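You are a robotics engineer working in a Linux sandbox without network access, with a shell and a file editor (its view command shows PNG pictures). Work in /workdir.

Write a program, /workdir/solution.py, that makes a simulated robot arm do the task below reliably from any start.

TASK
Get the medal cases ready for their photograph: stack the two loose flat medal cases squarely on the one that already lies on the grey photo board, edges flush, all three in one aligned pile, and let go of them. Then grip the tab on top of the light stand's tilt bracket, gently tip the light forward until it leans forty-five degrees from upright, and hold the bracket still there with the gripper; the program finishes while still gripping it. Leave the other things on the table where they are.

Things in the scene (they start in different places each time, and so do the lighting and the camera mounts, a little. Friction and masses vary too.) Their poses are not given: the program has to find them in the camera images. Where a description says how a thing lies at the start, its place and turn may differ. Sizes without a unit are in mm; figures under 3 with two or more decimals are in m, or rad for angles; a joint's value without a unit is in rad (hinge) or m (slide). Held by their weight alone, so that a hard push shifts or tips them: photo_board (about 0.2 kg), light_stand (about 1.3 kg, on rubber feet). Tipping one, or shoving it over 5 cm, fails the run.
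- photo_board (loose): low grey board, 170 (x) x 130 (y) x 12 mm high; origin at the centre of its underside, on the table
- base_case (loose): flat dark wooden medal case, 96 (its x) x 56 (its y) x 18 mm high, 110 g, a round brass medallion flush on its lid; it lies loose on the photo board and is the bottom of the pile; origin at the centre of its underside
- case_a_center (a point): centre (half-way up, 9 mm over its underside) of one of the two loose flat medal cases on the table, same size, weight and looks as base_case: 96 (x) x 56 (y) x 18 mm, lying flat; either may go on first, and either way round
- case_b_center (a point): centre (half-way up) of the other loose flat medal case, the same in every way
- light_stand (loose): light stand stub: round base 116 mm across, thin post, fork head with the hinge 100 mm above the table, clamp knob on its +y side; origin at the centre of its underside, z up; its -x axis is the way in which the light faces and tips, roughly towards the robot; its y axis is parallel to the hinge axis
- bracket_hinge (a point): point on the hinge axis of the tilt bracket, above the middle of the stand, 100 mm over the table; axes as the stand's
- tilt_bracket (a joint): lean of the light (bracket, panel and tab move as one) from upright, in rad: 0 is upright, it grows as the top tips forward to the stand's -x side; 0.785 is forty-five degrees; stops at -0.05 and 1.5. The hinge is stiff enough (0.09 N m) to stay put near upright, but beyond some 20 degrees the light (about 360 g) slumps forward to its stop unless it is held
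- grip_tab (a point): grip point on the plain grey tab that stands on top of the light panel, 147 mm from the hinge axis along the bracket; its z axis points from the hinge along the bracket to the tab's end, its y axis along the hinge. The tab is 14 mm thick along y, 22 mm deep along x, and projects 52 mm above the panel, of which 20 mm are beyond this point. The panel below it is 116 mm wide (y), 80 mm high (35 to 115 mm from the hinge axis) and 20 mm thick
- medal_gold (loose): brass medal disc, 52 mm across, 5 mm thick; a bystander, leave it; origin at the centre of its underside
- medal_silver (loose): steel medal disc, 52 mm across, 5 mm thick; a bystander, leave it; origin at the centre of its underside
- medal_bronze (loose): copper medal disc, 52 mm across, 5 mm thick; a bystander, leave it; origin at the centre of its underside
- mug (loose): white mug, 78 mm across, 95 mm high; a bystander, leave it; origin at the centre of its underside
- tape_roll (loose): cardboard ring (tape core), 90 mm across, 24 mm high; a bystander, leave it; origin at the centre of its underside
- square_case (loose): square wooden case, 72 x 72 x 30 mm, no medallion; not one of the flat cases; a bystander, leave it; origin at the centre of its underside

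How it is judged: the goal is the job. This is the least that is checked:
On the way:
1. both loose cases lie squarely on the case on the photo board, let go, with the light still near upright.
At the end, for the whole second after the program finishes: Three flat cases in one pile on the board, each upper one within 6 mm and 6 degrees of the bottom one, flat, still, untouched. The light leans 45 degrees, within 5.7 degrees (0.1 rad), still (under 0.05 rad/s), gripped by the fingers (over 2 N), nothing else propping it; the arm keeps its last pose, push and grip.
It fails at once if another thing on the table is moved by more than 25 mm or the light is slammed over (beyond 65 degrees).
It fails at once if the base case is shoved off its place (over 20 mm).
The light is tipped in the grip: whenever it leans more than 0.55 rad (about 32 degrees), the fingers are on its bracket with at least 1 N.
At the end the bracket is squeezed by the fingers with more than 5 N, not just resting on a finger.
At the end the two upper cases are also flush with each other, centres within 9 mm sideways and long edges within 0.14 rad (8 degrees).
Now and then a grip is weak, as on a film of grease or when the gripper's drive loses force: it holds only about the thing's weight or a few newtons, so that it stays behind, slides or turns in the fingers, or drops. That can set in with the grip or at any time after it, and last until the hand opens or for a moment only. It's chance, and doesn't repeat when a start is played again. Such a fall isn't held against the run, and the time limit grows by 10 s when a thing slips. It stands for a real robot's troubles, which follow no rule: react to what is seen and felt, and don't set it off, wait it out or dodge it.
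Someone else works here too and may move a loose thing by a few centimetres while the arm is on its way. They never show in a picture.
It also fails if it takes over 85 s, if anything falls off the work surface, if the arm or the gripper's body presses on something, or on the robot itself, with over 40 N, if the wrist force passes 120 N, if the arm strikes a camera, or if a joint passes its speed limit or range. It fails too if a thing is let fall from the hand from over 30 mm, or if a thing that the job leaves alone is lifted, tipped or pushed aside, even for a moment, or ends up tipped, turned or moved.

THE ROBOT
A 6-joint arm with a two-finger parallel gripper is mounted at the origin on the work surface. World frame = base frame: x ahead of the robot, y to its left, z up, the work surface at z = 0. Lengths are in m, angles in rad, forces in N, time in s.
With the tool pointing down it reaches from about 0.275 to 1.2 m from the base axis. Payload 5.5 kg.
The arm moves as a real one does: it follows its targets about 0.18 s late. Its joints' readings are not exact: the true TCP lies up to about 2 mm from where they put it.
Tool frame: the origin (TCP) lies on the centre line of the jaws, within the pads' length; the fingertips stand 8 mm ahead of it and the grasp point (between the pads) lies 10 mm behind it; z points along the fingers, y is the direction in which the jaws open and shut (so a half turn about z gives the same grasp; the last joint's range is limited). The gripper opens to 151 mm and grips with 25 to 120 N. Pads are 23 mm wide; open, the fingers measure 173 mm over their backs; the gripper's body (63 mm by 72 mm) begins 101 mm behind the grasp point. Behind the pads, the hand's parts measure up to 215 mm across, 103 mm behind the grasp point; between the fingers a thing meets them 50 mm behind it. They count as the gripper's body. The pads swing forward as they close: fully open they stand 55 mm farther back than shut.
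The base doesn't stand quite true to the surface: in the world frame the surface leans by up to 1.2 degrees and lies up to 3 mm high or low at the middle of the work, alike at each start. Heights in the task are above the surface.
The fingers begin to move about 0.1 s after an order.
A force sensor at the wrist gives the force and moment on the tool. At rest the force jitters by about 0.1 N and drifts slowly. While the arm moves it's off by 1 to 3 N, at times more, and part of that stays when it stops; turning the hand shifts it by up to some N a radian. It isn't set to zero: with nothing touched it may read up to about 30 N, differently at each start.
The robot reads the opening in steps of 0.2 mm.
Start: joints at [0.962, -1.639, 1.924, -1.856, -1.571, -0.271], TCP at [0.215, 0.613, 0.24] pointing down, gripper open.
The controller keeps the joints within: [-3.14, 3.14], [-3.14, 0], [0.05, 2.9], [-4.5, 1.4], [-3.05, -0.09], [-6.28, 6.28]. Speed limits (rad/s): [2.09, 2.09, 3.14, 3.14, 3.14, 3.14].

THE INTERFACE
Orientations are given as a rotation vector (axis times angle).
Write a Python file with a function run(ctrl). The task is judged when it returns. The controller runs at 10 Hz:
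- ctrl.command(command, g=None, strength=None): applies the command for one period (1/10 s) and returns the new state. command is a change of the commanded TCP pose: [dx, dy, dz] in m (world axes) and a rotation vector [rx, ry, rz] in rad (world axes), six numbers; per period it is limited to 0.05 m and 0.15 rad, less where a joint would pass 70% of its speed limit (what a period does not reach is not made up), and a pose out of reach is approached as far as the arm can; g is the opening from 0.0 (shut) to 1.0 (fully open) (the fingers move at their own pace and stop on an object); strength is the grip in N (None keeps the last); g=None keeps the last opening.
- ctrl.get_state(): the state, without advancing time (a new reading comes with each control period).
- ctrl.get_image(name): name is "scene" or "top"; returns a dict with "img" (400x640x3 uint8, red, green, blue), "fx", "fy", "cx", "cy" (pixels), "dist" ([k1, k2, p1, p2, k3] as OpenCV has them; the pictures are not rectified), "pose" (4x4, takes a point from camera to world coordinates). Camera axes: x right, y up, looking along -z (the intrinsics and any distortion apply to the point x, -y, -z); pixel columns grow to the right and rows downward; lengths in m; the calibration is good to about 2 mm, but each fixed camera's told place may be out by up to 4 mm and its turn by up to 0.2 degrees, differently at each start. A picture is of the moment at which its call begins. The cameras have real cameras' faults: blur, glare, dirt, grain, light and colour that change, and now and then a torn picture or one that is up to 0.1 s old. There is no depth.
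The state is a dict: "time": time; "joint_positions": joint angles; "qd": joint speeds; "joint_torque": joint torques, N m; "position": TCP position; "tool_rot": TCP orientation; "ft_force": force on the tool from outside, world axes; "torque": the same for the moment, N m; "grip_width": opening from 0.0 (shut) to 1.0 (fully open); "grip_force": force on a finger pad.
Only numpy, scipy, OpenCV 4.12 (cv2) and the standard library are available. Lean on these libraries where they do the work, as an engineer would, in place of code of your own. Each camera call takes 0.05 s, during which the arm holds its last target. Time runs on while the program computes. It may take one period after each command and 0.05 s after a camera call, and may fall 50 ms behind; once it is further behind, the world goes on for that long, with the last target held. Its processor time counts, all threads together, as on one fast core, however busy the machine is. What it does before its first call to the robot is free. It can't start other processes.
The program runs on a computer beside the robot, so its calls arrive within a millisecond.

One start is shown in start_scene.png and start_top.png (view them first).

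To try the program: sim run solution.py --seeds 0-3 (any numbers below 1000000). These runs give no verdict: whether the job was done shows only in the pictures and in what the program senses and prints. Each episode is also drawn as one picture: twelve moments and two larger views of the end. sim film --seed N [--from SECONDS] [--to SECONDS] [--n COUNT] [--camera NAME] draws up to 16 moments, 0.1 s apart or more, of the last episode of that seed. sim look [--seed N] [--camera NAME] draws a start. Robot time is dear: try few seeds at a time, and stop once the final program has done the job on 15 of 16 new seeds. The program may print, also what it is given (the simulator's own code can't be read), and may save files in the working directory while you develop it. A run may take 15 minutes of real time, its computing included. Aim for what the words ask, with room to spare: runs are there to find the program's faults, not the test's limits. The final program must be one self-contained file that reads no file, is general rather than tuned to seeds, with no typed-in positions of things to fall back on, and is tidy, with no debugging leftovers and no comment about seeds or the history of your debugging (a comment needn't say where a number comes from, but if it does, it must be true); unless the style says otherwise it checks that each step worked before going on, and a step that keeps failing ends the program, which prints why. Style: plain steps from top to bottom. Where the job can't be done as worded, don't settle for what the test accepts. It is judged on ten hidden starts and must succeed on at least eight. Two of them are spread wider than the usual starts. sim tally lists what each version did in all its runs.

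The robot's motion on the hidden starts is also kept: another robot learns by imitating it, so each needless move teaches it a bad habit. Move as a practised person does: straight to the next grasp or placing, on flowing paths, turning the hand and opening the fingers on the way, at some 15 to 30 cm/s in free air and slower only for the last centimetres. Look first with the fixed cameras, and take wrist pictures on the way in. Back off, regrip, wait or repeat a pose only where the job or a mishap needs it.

View /workdir/start_scene.png

View /workdir/start_top.png

```bash
cd /workdir; ls -la; sim --help; sim run --help; sim look --help; sim film --help; nproc; python3 -c "import cv2,scipy,numpy;print(cv2.__version__,scipy.__version__,numpy.__version__)"
```

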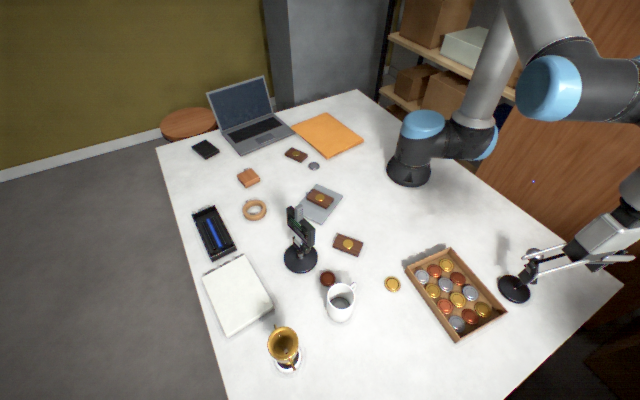

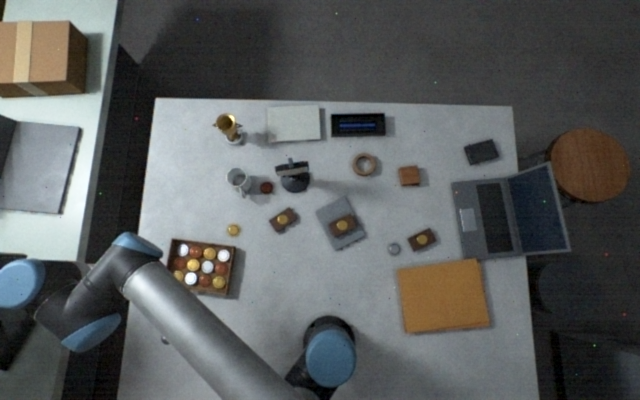

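```text
total 668
drwxr-xr-x  3 agent agent   4096 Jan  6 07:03 .
drwxr-xr-x 23 root  root    4096 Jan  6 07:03 ..
drwxr-xr-x  2 agent agent   4096 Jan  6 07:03 pics
-rw-r--r--  1 agent agent 347630 Jan  1  1970 start_scene.png
-rw-r--r--  1 agent agent 322538 Jan  1  1970 start_top.png
usage: sim [-h] {run,look,film,tally} ...

positional arguments:
  {run,look,film,tally}

options:
  -h, --help            show this help message and exit
usage: sim run [-h] [--seeds SEEDS] [--film] program

positional arguments:
  program

options:
  -h, --help     show this help message and exit
  --seeds SEEDS
  --film
usage: sim look [-h] [--seed SEED] [--camera CAMERA]

options:
  -h, --help       show this help message and exit
  --seed SEED
  --camera CAMERA
usage: sim film [-h] [--seed SEED] [--from START] [--to STOP] [--n N]
                [--camera CAMERA]

options:
  -h, --help       show this help message and exit
  --seed SEED
  --from START
  --to STOP
  --n N
  --camera CAMERA
4
4.12.0 1.16.1 2.3.5
```

```bash
cd /workdir; mkdir -p data; cat > grab.py <<'E'
import numpy as np, pickle, time, os
def run(ctrl):
    s=ctrl.get_state(); print(s)
    out={'state':s,'scene':[],'top':[]}
    for i in range(6):
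        for n in ('scene','top'):
            out[n].append(ctrl.get_image(n))
    for n in ('scene','top'):
        print({k:v for k,v in out[n][0].items() if k!='img'})
    k=len(os.listdir('/workdir/data'))
    pickle.dump(out,open('/workdir/data/g%d_%d.pkl'%(k,int(out['top'][0]['pose'][0,3]*1e5)),'wb'))
    print(ctrl.get_state()['time'])
E
sim run grab.py --seeds 0-3; ls data pics; sim tally
```

```text
seed 0: ran (1.9 s)
  peaks (forces smoothed over 0.04 s; joint_speed as a share of its limit): {'wrist_N': 0.05, 'joint_speed': 0.0}
  printed:
    {'time': 0.0, 'joint_positions': array([ 0.96197593, -1.63871322,  1.92424601, -1.8562909 , -1.57080012,
           -0.27106258]), 'qd': array([ 0.00137211, -0.0006237 , -0.00225906, -0.0010343 , -0.00148673,
           -0.00019987]), 'joint_torque': array([ 8.92178465e-02, -3.96215895e+01, -4.73157953e+01, -4.55278221e+00,
            2.39554861e-02,  1.64681818e-03]), 'position': array([0.21542616, 0.61324963, 0.23998734]), 'tool_rot': array([ 2.56319928e+00,  1.81645537e+00, -5.44446451e-05]), 'ft_force': array([  7.5661816 ,  14.68581334, -24.60789767]), 'torque': array([ 0.36234402, -0.45082163, -0.15691638]), 'grip_force': 0.0, 'grip_width': 0.9998938992042441}
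    {'fx': 276.8148148148148, 'fy': 276.8148148148148, 'cx': 319.5, 'cy': 199.5, 'dist': array([ 0.001 , -0.0002,  0.    ,  0.    ,  0.    ]), 'pose': array([[-0.85545094, -0.38613124,  0.3451179 ,  0.79755913],
           [ 0.51788081, -0.63552875,  0.57262786,  0.59388708],
           [-0.00177716,  0.66858498,  0.74363363,  0.84492045],
           [ 0.        ,  0.        ,  0.        ,  1.        ]])}
    {'fx': 354.90000000000003, 'fy': 354.90000000000003, 'cx': 319.5, 'cy': 199.5, 'dist': array([-0.05,  0.06,  0.  ,  0.  ,  0.  ]), 'pose': array([[-0.00588922,  0.98125323, -0.19263287,  0.25210707],
           [-0.99989814, -0.00327386,  0.01389244,  0.05939228],
           [ 0.01300135,  0.19269507,  0.98117255,  1.35712965],
           [ 0.        ,  0.        ,  0.        ,  1.        ]])}
    0.6
seed 1: ran (1.9 s)
  peaks (forces smoothed over 0.04 s; joint_speed as a share of its limit): {'wrist_N': 0.05, 'joint_speed': 0.0}
  printed:
    {'time': 0.0, 'joint_positions': array([ 0.9620051 , -1.63868649,  1.92420533, -1.85631994, -1.57079188,
           -0.27098542]), 'qd': array([-0.00028937,  0.00054753, -0.0019047 , -0.00013434,  0.00313665,
            0.00189653]), 'joint_torque': array([ 9.00784805e-02, -3.96267937e+01, -4.73138311e+01, -4.55219282e+00,
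            2.83410853e-02,  3.75513605e-03]), 'position': array([0.21542589, 0.61328683, 0.24000125]), 'tool_rot': array([-2.56325160e+00, -1.81640007e+00, -4.69777988e-06]), 'ft_force': array([  2.22663727, -13.89802079,  -6.34271652]), 'torque': array([-0.14929019,  0.05631951, -0.16566419]), 'grip_force': 0.0, 'grip_width': 0.9998938992042441}
    {'fx': 276.8148148148148, 'fy': 276.8148148148148, 'cx': 319.5, 'cy': 199.5, 'dist': array([ 0.001 , -0.0002,  0.    ,  0.    ,  0.    ]), 'pose': array([[-0.83861081, -0.40571666,  0.36349127,  0.79999123],
           [ 0.54471699, -0.61978976,  0.56492836,  0.56923596],
           [-0.00391268,  0.6717549 ,  0.74076315,  0.81030548],
           [ 0.        ,  0.        ,  0.        ,  1.        ]])}
    {'fx': 354.90000000000003, 'fy': 354.90000000000003, 'cx': 319.5, 'cy': 199.5, 'dist': array([-0.05,  0.06,  0.  ,  0.  ,  0.  ]), 'pose': array([[-0.02021654,  0.97979397, -0.1989851 ,  0.23612195],
           [-0.99975685, -0.01805844,  0.01265459,  0.06915622],
           [ 0.00880553,  0.19919255,  0.97992081,  1.38027565],
           [ 0.        ,  0.        ,  0.        ,  1.        ]])}
    0.6
seed 2: ran (1.9 s)
  peaks (forces smoothed over 0.04 s; joint_speed as a share of its limit): {'wrist_N': 0.05, 'joint_speed': 0.0}
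  printed:
    {'time': 0.0, 'joint_positions': array([ 0.96204436, -1.63868549,  1.92422409, -1.85629362, -1.57082362,
           -0.27096202]), 'qd': array([-0.00058899, -0.00095256,  0.00167488,  0.00083254,  0.00197246,
           -0.00196655]), 'joint_torque': array([ 8.92321038e-02, -3.96302921e+01, -4.73159504e+01, -4.55286132e+00,
            2.43156026e-02, -2.79949011e-03]), 'position': array([0.21540022, 0.61327126, 0.23998494]), 'tool_rot': array([ 2.56320956e+00,  1.81640081e+00, -4.65113914e-05]), 'ft_force': array([ -0.56441989,  -5.38019669, -21.09058299]), 'torque': array([ 0.18361728,  0.28743112, -0.07723904]), 'grip_force': 0.0, 'grip_width': 0.9998938992042441}
    {'fx': 276.8148148148148, 'fy': 276.8148148148148, 'cx': 319.5, 'cy': 199.5, 'dist': array([ 0.001 , -0.0002,  0.    ,  0.    ,  0.    ]), 'pose': array([[-0.84656248, -0.40249294,  0.34832657,  0.81694589],
           [ 0.5316443 , -0.6071492 ,  0.59052873,  0.59966919],
           [-0.02619745,  0.6851053 ,  0.72797282,  0.83173782],
           [ 0.        ,  0.        ,  0.        ,  1.        ]])}
    {'fx': 354.90000000000003, 'fy': 354.90000000000003, 'cx': 319.5, 'cy': 199.5, 'dist': array([-0.05,  0.06,  0.  ,  0.  ,  0.  ]), 'pose': array([[ 0.0121677 ,  0.98084071, -0.1944311 ,  0.24562293],
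           [-0.99919389,  0.01936597,  0.0351643 ,  0.08663921],
           [ 0.03825592,  0.1938465 ,  0.98028568,  1.3847471 ],
           [ 0.        ,  0.        ,  0.        ,  1.        ]])}
    0.6
seed 3: ran (1.9 s)
  peaks (forces smoothed over 0.04 s; joint_speed as a share of its limit): {'wrist_N': 0.05, 'joint_speed': 0.0}
  printed:
    {'time': 0.0, 'joint_positions': array([ 0.96201607, -1.63869074,  1.92419495, -1.85629694, -1.57075262,
           -0.27100079]), 'qd': array([-9.84663545e-04,  1.32445027e-03,  4.09938558e-04,  1.31080577e-03,
            4.19903516e-05, -1.40232195e-03]), 'joint_torque': array([ 8.59104069e-02, -3.96361697e+01, -4.73168445e+01, -4.54840880e+00,
            2.61884049e-02, -5.09816610e-04]), 'position': array([0.21540452, 0.61329509, 0.24000808]), 'tool_rot': array([-2.56319985e+00, -1.81641411e+00,  2.85663837e-05]), 'ft_force': array([ 6.90065481, -0.08174516,  0.5389633 ]), 'torque': array([-0.002658  , -0.08976552, -0.04444425]), 'grip_force': 0.0, 'grip_width': 0.9998938992042441}
    {'fx': 276.8148148148148, 'fy': 276.8148148148148, 'cx': 319.5, 'cy': 199.5, 'dist': array([ 0.001 , -0.0002,  0.    ,  0.    ,  0.    ]), 'pose': array([[-0.84579921, -0.40164949,  0.35114296,  0.81611169],
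           [ 0.53331986, -0.61938103,  0.5761398 ,  0.58241427],
           [-0.01391497,  0.67457011,  0.73807963,  0.83398387],
           [ 0.        ,  0.        ,  0.        ,  1.        ]])}
    {'fx': 354.90000000000003, 'fy': 354.90000000000003, 'cx': 319.5, 'cy': 199.5, 'dist': array([-0.05,  0.06,  0.  ,  0.  ,  0.  ]), 'pose': array([[ 2.30445548e-02,  9.85533925e-01, -1.67904234e-01,
             2.59938995e-01],
           [-9.99722884e-01,  2.35244391e-02,  8.69329154e-04,
             7.05070400e-02],
           [ 4.80660630e-03,  1.67837672e-01,  9.85802928e-01,
             1.38408071e+00],
           [ 0.00000000e+00,  0.00000000e+00,  0.00000000e+00,
             1.00000000e+00]])}
    0.6
4 run
data:
g0_25993.pkl
g1_24562.pkl
g2_23612.pkl
g3_25210.pkl

pics:
version 1, grab.py: 4 runs, on seeds 0-3; peak wrist force 0 N, highest fall 0 mm, largest shift of a thing to be left alone 0 mm
The program as it stands hasn't run.
```

```bash
cd /workdir; cat > view.py <<'E'
import pickle,cv2,numpy as np,glob,sys
def proj(c,P):
    P=np.asarray(P,float).reshape(-1,3);T=c['pose'];p=(P-T[:3,3])@T[:3,:3]*[1,-1,-1]
    K=np.array([[c['fx'],0,c['cx']],[0,c['fy'],c['cy']],[0,0,1]])
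    return cv2.projectPoints(p,np.zeros(3),np.zeros(3),K,c['dist'])[0].reshape(-1,2)
for i,f in enumerate(sorted(glob.glob('data/g*'))):
    d=pickle.load(open(f,'rb'))
    a=np.mean([c['img'] for c in d['scene']],0).astype(np.uint8)[120:340,190:450]
    b=np.mean([c['img'] for c in d['top']],0).astype(np.uint8)[100:320,200:460]
    o=np.hstack([cv2.resize(x,None,fx=3.6,fy=3.6,interpolation=cv2.INTER_CUBIC) for x in (a,b)])
    cv2.imwrite('pics/v%d.png'%i,o[...,::-1])
E
python3 view.py; for s in 4 5 6 7; do sim look --seed $s; done; ls pics
```

View /workdir/pics/v0.png

View /workdir/pics/v1.png

View /workdir/pics/v2.png

View /workdir/pics/v3.png

```text
picture: /workdir/pics/look_1.png
picture: /workdir/pics/look_2.png
picture: /workdir/pics/look_3.png
picture: /workdir/pics/look_4.png
look_1.png
look_2.png
look_3.png
look_4.png
v0.png
v1.png
v2.png
v3.png
```

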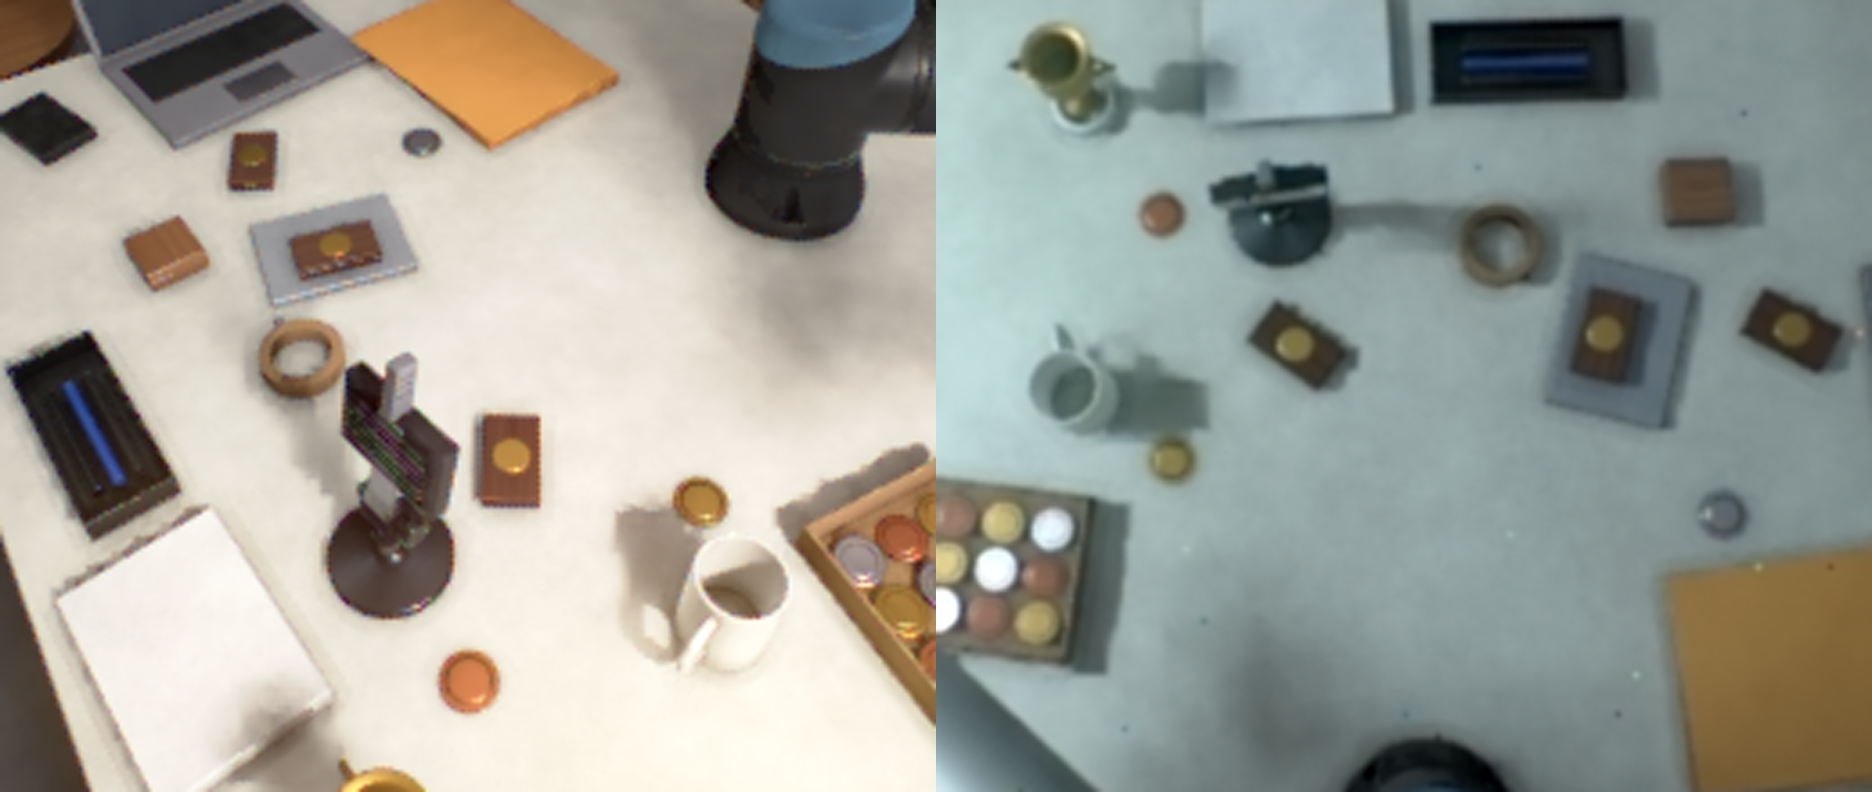

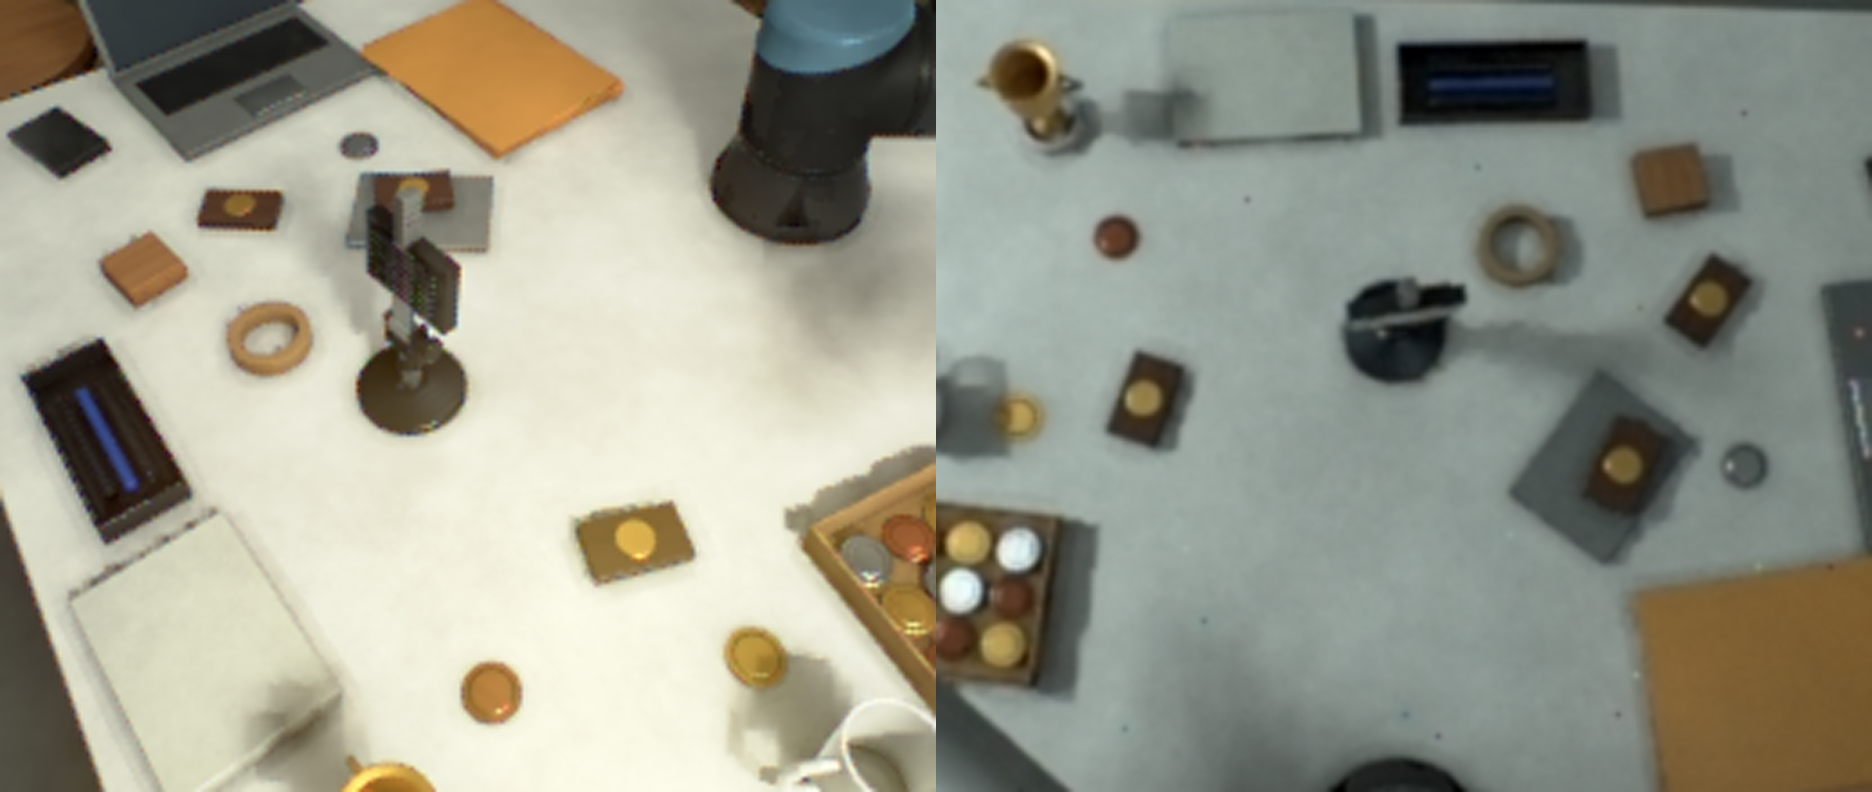

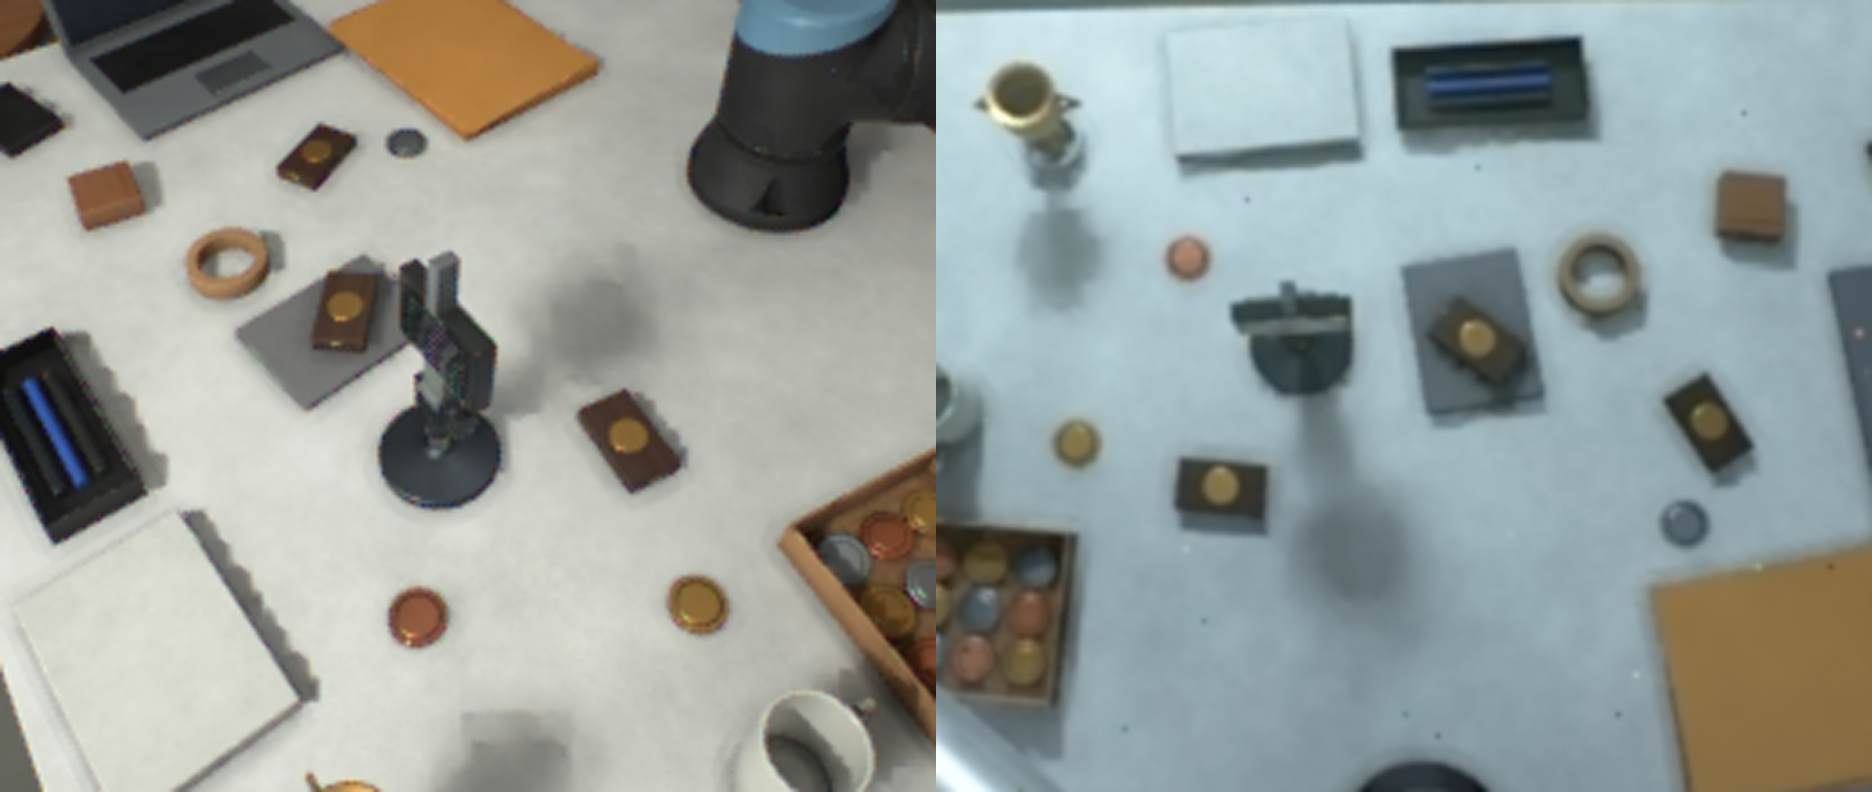

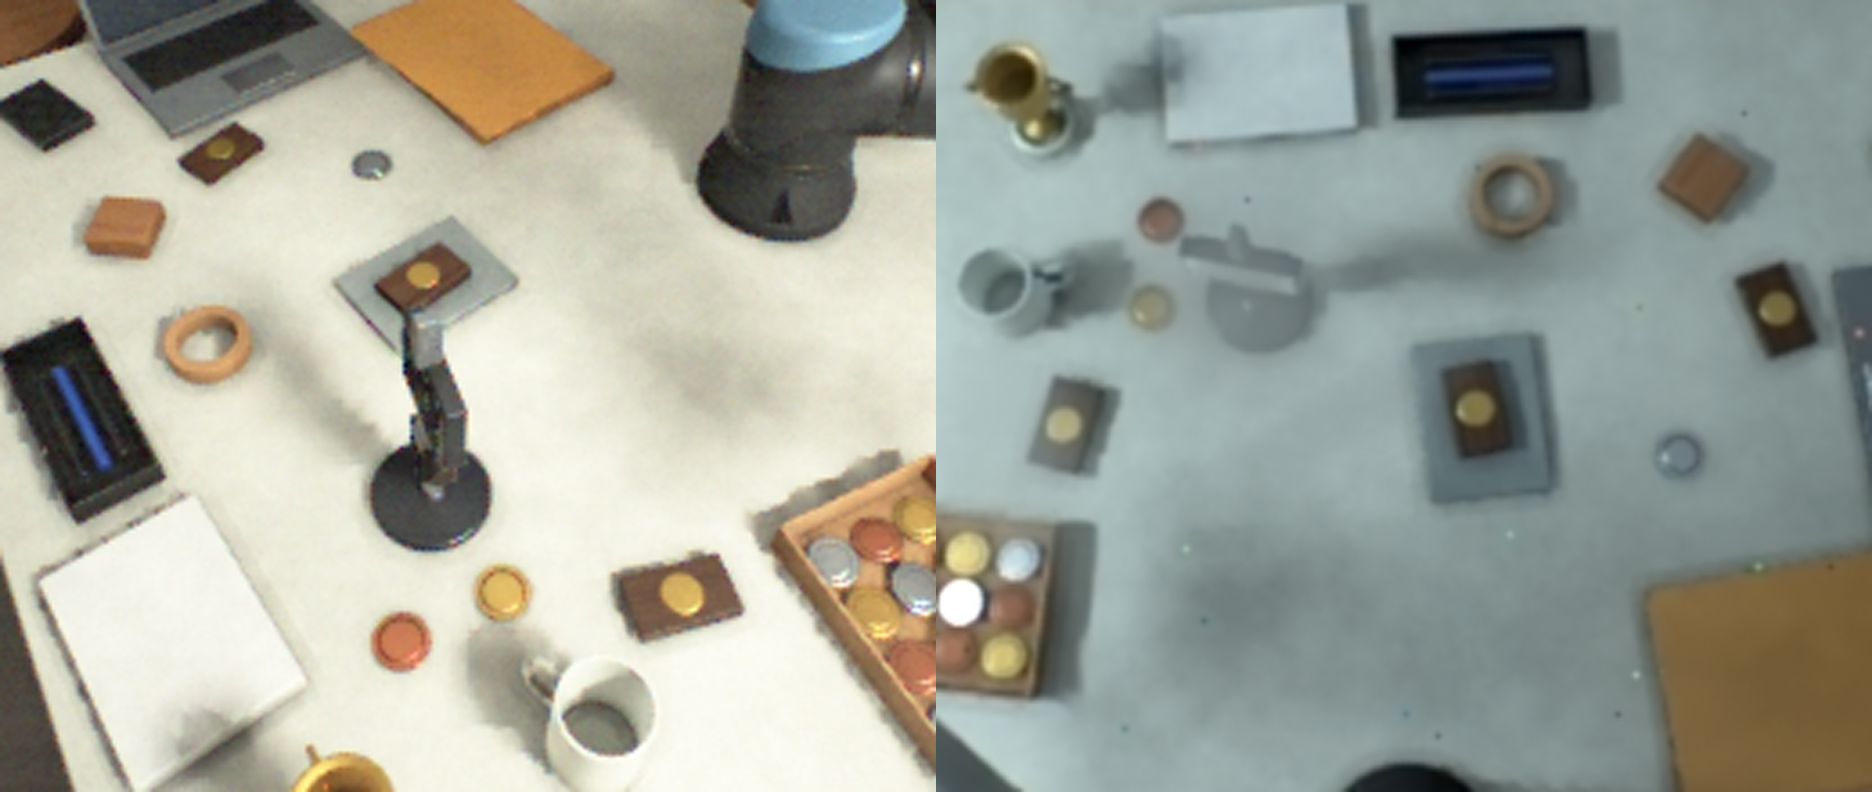

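```bash
cd /workdir; python3 -c "
import cv2,numpy as np
ims=[cv2.imread('pics/look_%d.png'%i) for i in range(1,5)]
print([i.shape for i in ims])
cv2.imwrite('pics/l.png',np.vstack(ims) if ims[0].shape[1]>1000 else np.vstack([np.hstack(ims[:2]),np.hstack(ims[2:])]))
"; sim look --seed 4 --camera top;  sim look --seed 4 --camera xx
```

View /workdir/pics/l.png

```text
[(400, 640, 3), (400, 640, 3), (400, 640, 3), (400, 640, 3)]
picture: /workdir/pics/look_5.png
refused: cameras: scene, top
```

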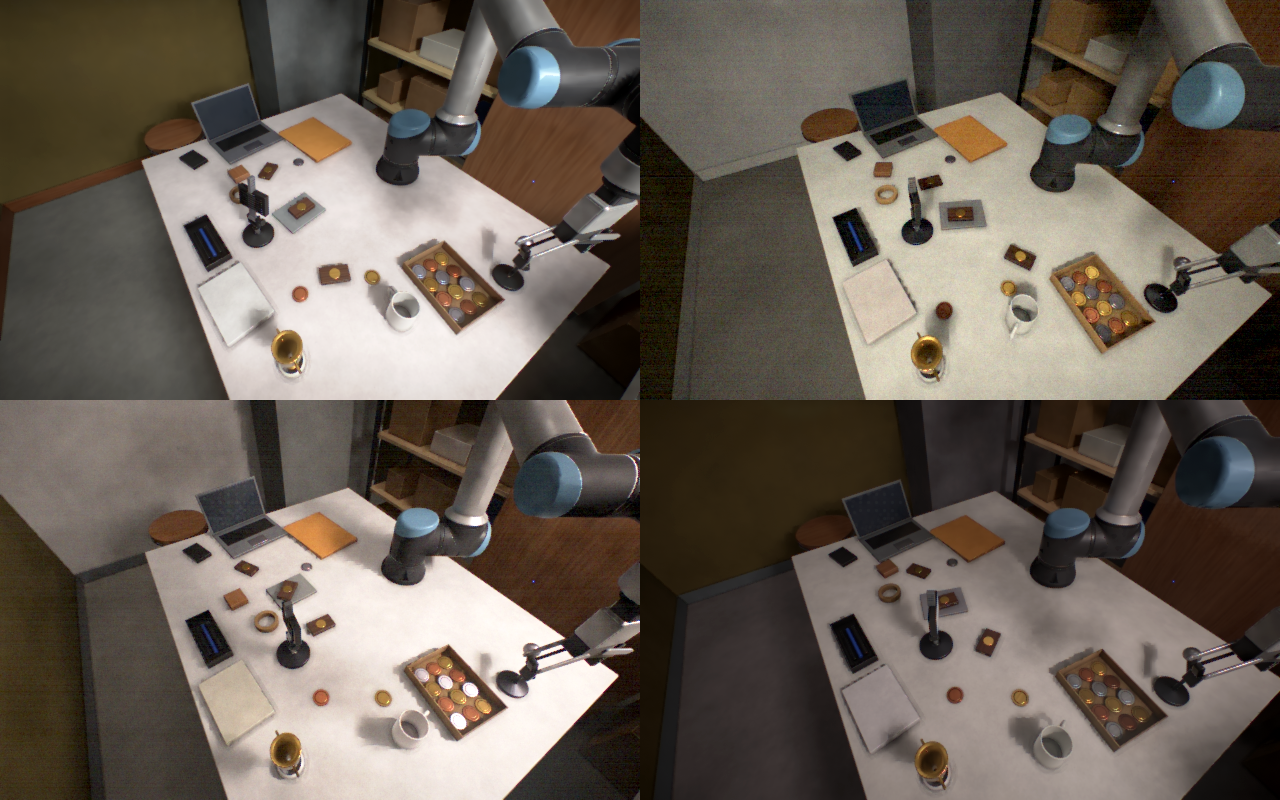

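```bash
cd /workdir; rm data/*; cat > grab.py <<'E'
import numpy as np, pickle
def run(ctrl):
    out={'state':ctrl.get_state(),'scene':[],'top':[]}
    for i in range(4):
        for n in ('scene','top'):
            out[n].append(ctrl.get_image(n))
    k='%d'%int(out['top'][0]['pose'][0,3]*1e6)
    pickle.dump(out,open('/workdir/data/g%s.pkl'%k,'wb')); print('KEY',k)
E
sim run grab.py --seeds 0-19 > log.txt; python3 - <<'E'
import re,os
for s,k in re.findall(r'seed (\d+):.*?KEY (\d+)',open('log.txt').read(),re.S): os.rename('data/g%s.pkl'%k,'data/s%02d.pkl'%int(s))
import numpy as np
q=[0.96197593, -1.63871322,  1.92424601, -1.8562909 , -1.57080012,-0.27106258]
d=[.1807,0,0,.17415,.11985,.11655];a=[0,-.6127,-.57155,0,0,0];al=[np.pi/2,0,0,np.pi/2,-np.pi/2,0]
T=np.diag([-1.,-1,1,1])
for i in range(6):
    c,s,ca,sa=np.cos(q[i]),np.sin(q[i]),np.cos(al[i]),np.sin(al[i])
    T=T@np.array([[c,-s*ca,s*sa,a[i]*c],[s,c*ca,-c*sa,a[i]*s],[0,sa,ca,d[i]],[0,0,0,1]]);print(T[:3,3])
print(T)
from scipy.spatial.transform import Rotation as R
print(R.from_rotvec([2.5632,1.81645,0]).as_matrix())
E
ls data
cat > view.py <<'E'
import pickle,cv2,numpy as np,glob,sys
def proj(c,P):
    P=np.asarray(P,float).reshape(-1,3);T=c['pose'];p=(P-T[:3,3])@T[:3,:3]*[1,-1,-1]
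    K=np.array([[c['fx'],0,c['cx']],[0,c['fy'],c['cy']],[0,0,1]])
    return cv2.projectPoints(p,np.zeros(3),np.zeros(3),K,c['dist'])[0].reshape(-1,2)
X,Y=np.meshgrid(np.arange(.9,.2,-.002),np.arange(.55,-.55,-.002),indexing='ij')
P=np.dstack([X,Y,0*X+.018])
for n in ('top','scene'):
  o=[]
  for f in sorted(glob.glob('data/s*'))[4:]:
    d=pickle.load(open(f,'rb'))
    im=np.median([c['img'] for c in d[n]],0).astype(np.uint8)
    m=proj(d[n][0],P).reshape(*X.shape,2).astype(np.float32)
    o.append(cv2.remap(im,m,None,cv2.INTER_CUBIC))
  cv2.imwrite('pics/o_%s.png'%n,np.vstack([np.hstack(o[i:i+4]) for i in range(0,16,4)])[...,::-1])
E
python3 view.py
```

View /workdir/pics/o_top.png

View /workdir/pics/o_scene.png

```text
[0.     0.     0.1807]
[-0.02378001 -0.03410961  0.79198744]
[0.28985517 0.41576295 0.63099969]
[0.14699588 0.51535937 0.63099969]
[0.21553812 0.61367511 0.63099511]
[0.21553593 0.6136712  0.51444511]
[[ 9.43500034e-01 -3.31372427e-01 -1.87445386e-05  2.15535934e-01]
 [-3.31372427e-01 -9.43500034e-01 -3.35194584e-05  6.13671204e-01]
 [-6.57804851e-06  3.78370334e-05 -9.99999999e-01  5.14445110e-01]
 [ 0.00000000e+00  0.00000000e+00  0.00000000e+00  1.00000000e+00]]
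[[ 3.31375314e-01  9.43499020e-01  1.10021721e-05]
 [ 9.43499020e-01 -3.31375314e-01 -1.55252099e-05]
 [-1.10021721e-05  1.55252099e-05 -1.00000000e+00]]
s00.pkl
s01.pkl
s02.pkl
s03.pkl
s04.pkl
s05.pkl
s06.pkl
s07.pkl
s08.pkl
s09.pkl
s10.pkl
s11.pkl
s12.pkl
s13.pkl
s14.pkl
s15.pkl
s16.pkl
s17.pkl
s18.pkl
s19.pkl
```

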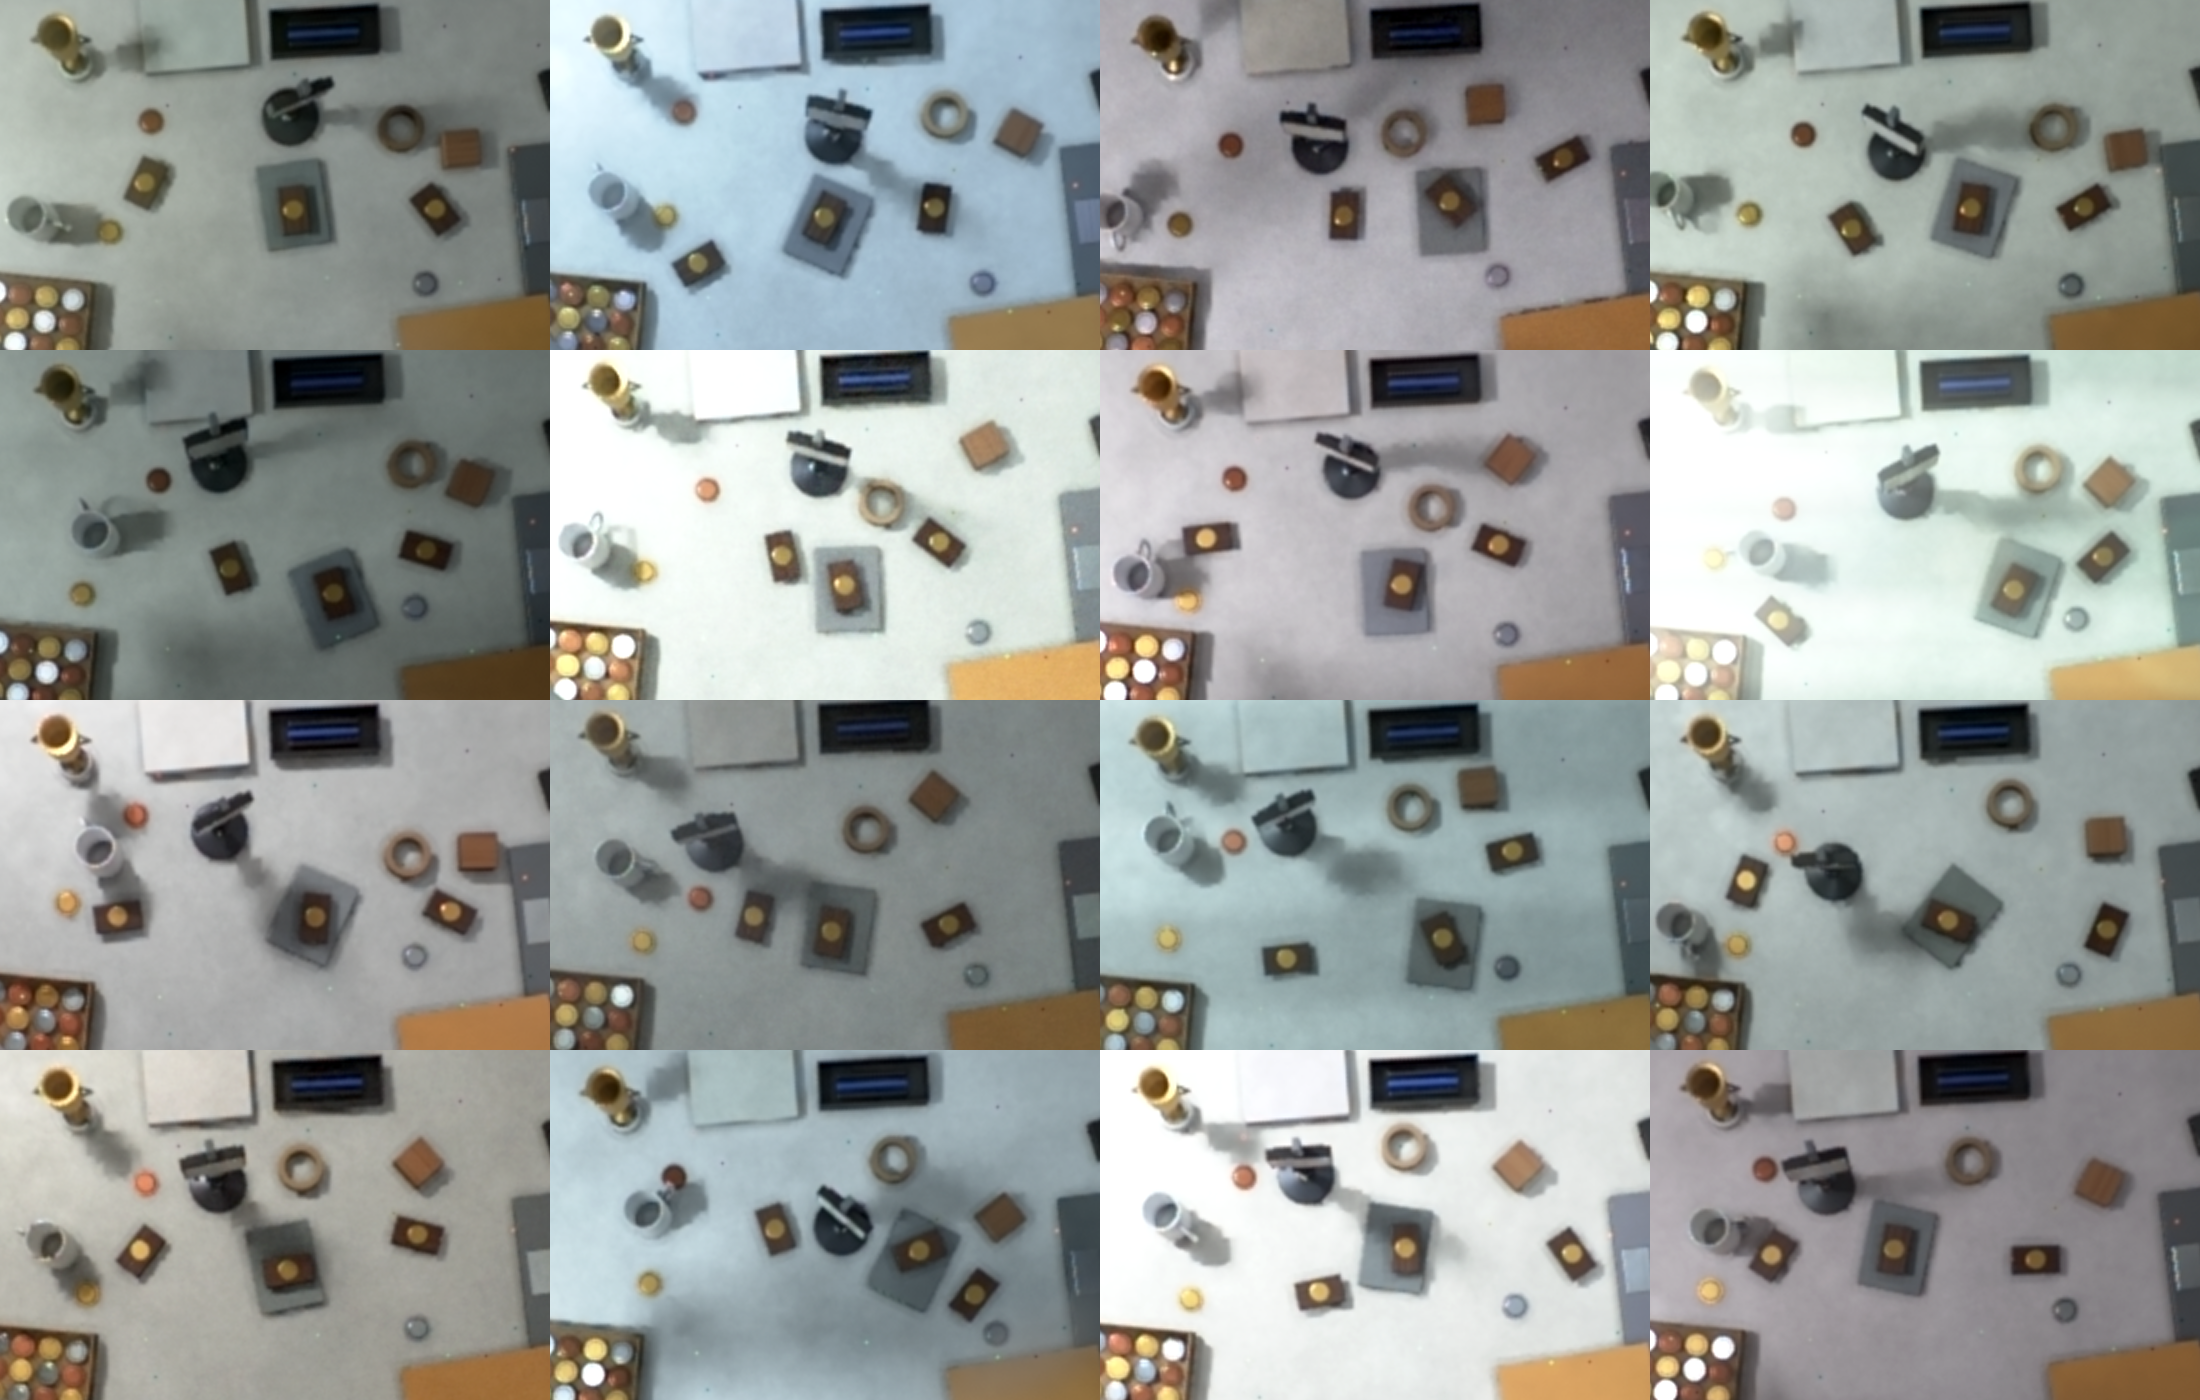

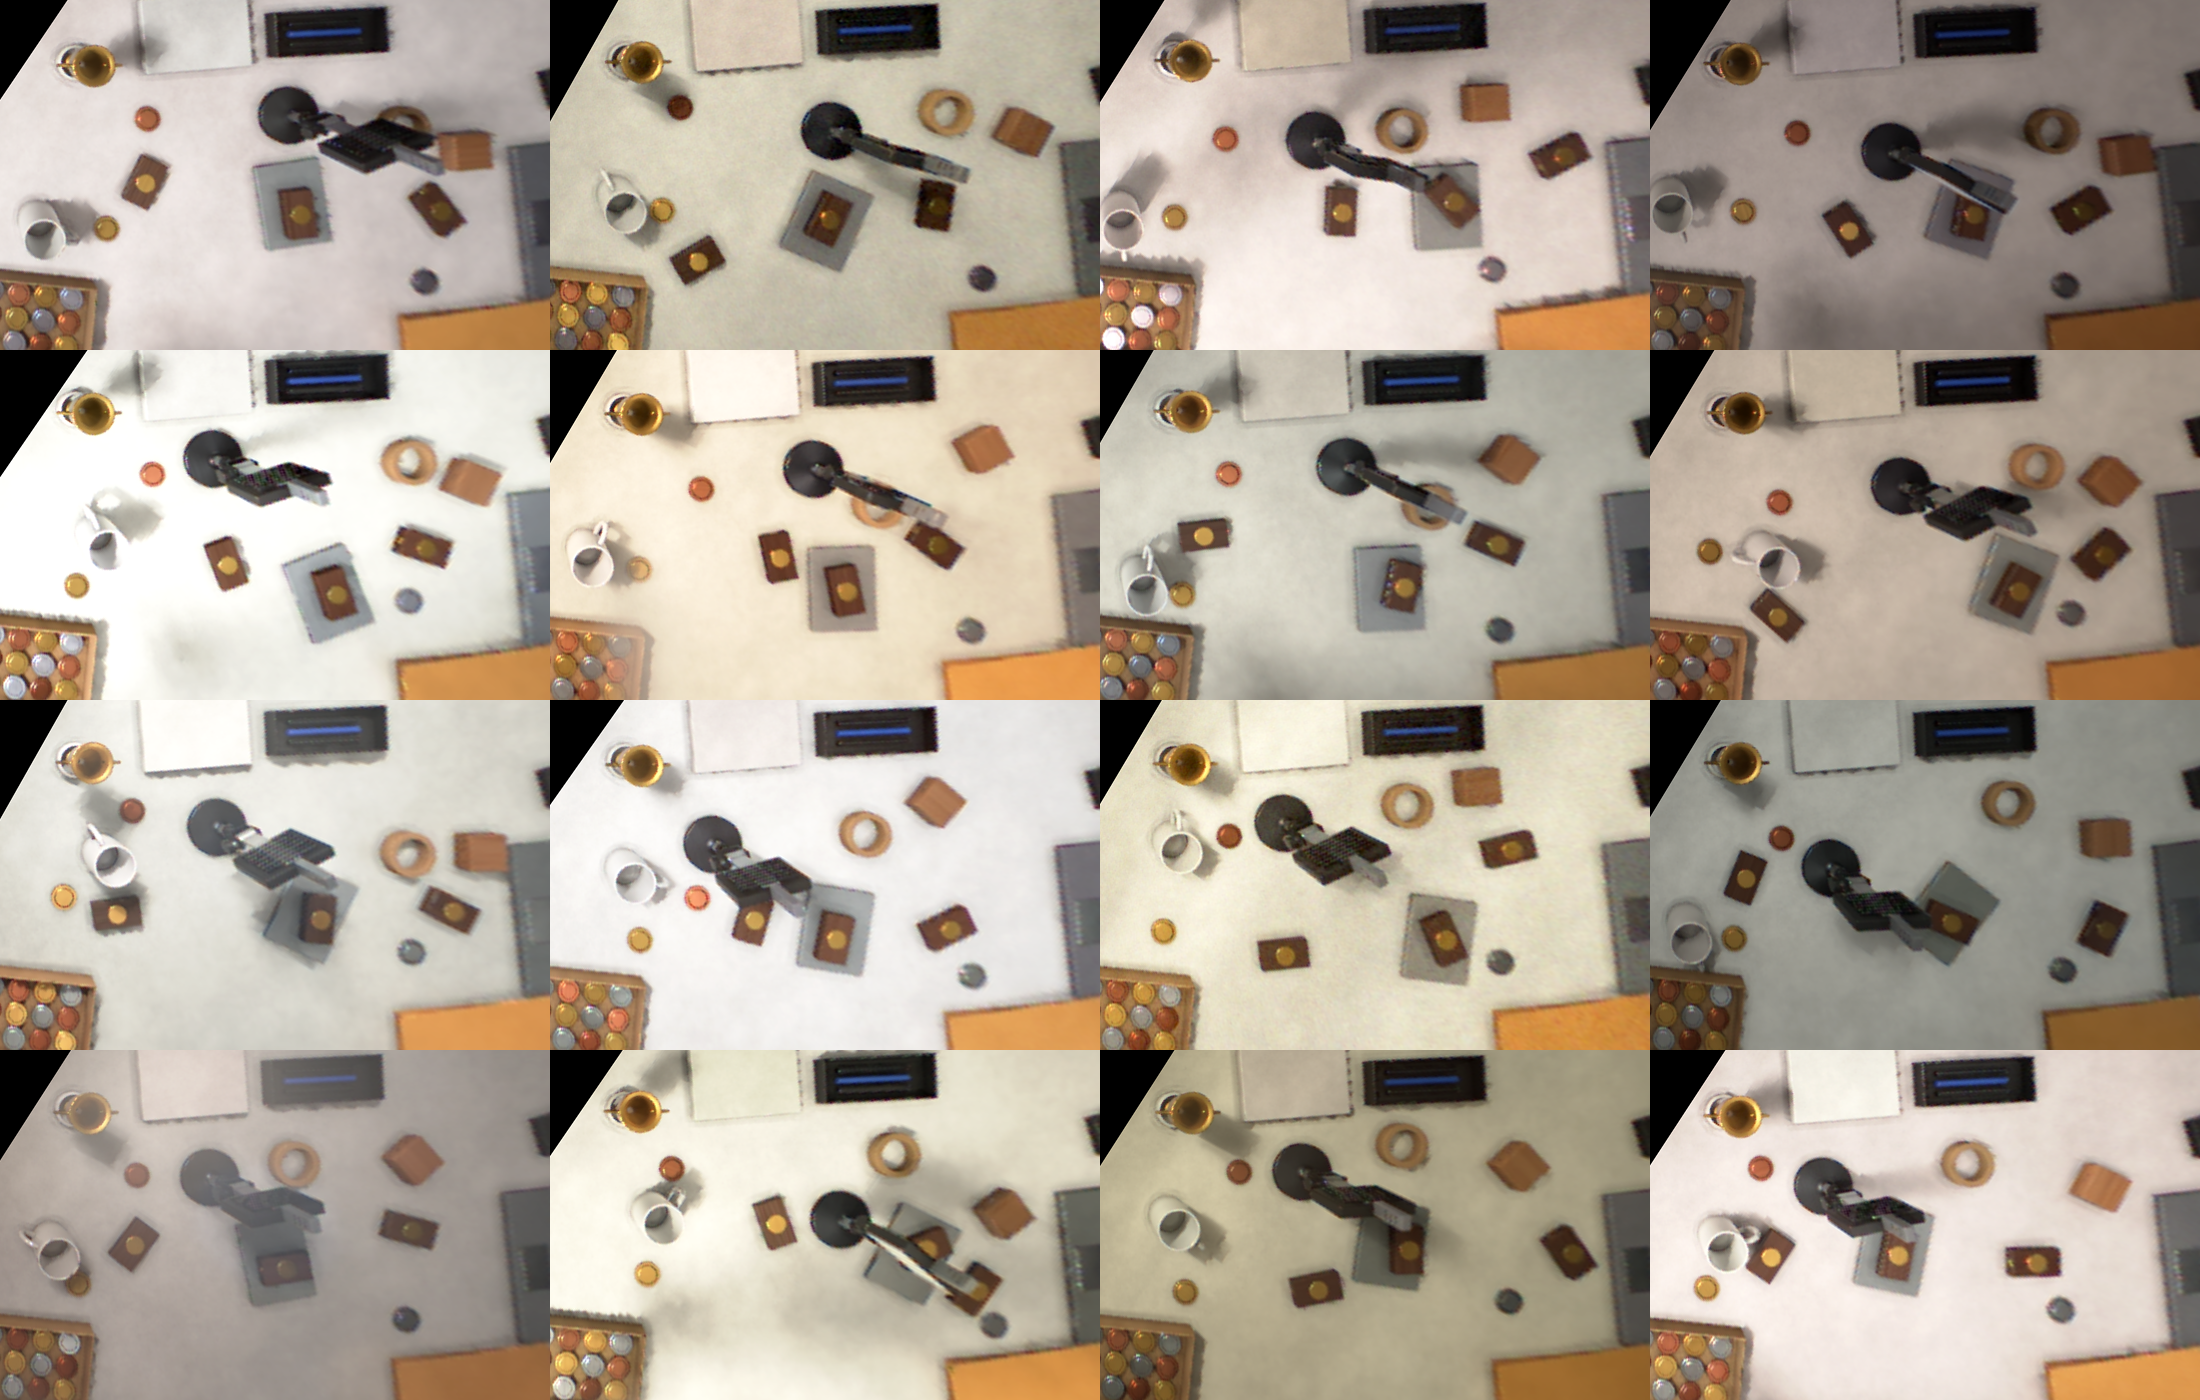

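```bash
cd /workdir; cat > probe.py <<'E'
import numpy as np, pickle
from scipy.spatial.transform import Rotation as R
def run(ctrl):
    s=ctrl.get_state(); tgt=s['position'].copy(); L=[]; ims=[]
    def step(d,g=None):
        nonlocal s,tgt
        s=ctrl.command(list(d)+[0,0,0],g,40); tgt=tgt+d; L.append((tgt.copy(),s))
    def go(p,v=.25,g=None):
        p=np.array(p);a=tgt.copy();n=int(np.linalg.norm(p-a)/v*15)+2
        for i in range(1,n+1):
            u=i/n;step(a+(p-a)*(3*u*u-2*u**3)-tgt,g)
    def wait(n,g=None):
        for i in range(n): step(np.zeros(3),g)
    def touch(z0,pr=False):
        go([*tgt[:2],z0]);wait(4);f0=s['ft_force'].copy()
        for i in range(60):
            step(np.array([0,0,-.001]))
            if s['ft_force'][2]-f0[2]>4:break
        rec=[(round(t[2]*1e3,2),round(x['position'][2]*1e3,2),round(x['ft_force'][2]-f0[2],1)) for t,x in L[-3:]]
        for i in range(2):
            wait(1);rec.append((round(tgt[2]*1e3,2),round(s['position'][2]*1e3,2),round(s['ft_force'][2]-f0[2],1)))
        print(s['position'].round(4),round(s['grip_width']*151,1),np.array(rec).tolist())
    step(np.zeros(3),0)
    for i in range(14): wait(1); print(round(s['grip_width']*151,1),round(s['grip_force'],1),end='; ')
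    print()
    go([.3,.45,.3])
    for p in [(.31,.29),(.30,-.05),(.76,-.41),(.76,.05)]:
        go([*p,.3]);touch(.025)
        if p[0]==.31:
            for w in (56,80,110):
                go([*p,.03]);wait(8,w/151);touch(.02-(80-np.sqrt(6400-w*w/4))/1e3); ims.append((s,ctrl.get_image('scene'),ctrl.get_image('top')))
            go([*p,.04]);wait(1,0)
        go([*p,.3])
    pickle.dump((L,ims),open('/workdir/probe.pkl','wb'))
E
sim run probe.py --seeds 15
```

```text
seed 15: ran (50.8 s)
  peaks (forces smoothed over 0.04 s; joint_speed as a share of its limit): {'wrist_N': 109.93, 'joint_speed': 0.39}
  printed:
    141.1 0.0; 127.1 0.0; 109.8 0.0; 89.6 0.0; 72.5 0.0; 56.6 0.0; 40.5 0.0; 24.6 0.0; 8.4 0.0; 0.0 0.0; 0.0 0.0; 0.0 0.0; 0.0 0.0; 0.0 0.0; 
    [0.3106 0.29   0.0037] 0.0 [[4.0, 5.74, 0.5], [3.0, 4.73, 0.4], [2.0, 3.97, 34.8], [2.0, 3.74, 80.6], [2.0, 3.73, 97.8]]
    [ 0.3107  0.29   -0.0015] 56.1 [[-1.06, 0.65, 0.3], [-2.06, -0.33, 0.1], [-3.06, -1.15, 24.6], [-3.06, -1.41, 64.0], [-3.06, -1.52, 82.1]]
    [ 0.3107  0.2899 -0.0073] 80.0 [[-6.72, -5.01, 0.3], [-7.72, -5.97, -0.0], [-8.72, -6.81, 26.1], [-8.72, -7.1, 63.5], [-8.72, -7.26, 80.4]]
    [ 0.3107  0.29   -0.0185] 110.0 [[-17.91, -16.17, 0.2], [-18.91, -17.2, -0.1], [-19.91, -18.06, 22.9], [-19.91, -18.43, 63.4], [-19.91, -18.53, 79.3]]
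    [ 0.3005 -0.0504  0.008 ] 0.2 [[8.0, 9.69, 0.4], [7.0, 8.71, -0.1], [6.0, 8.2, 36.2], [6.0, 8.03, 70.0], [6.0, 7.97, 84.3]]
    [ 0.7603 -0.4102  0.0127] 0.0 [[13.0, 14.74, -0.0], [12.0, 13.72, 0.3], [11.0, 12.95, 10.1], [11.0, 12.73, 24.2], [11.0, 12.73, 28.7]]
    [0.7603 0.0499 0.0075] 0.0 [[8.0, 9.73, -0.4], [7.0, 8.73, -0.2], [6.0, 7.76, 6.9], [6.0, 7.51, 25.9], [6.0, 7.48, 31.7]]
seed 15 drawn, picture: /workdir/pics/film_25_15.png
1 run
```

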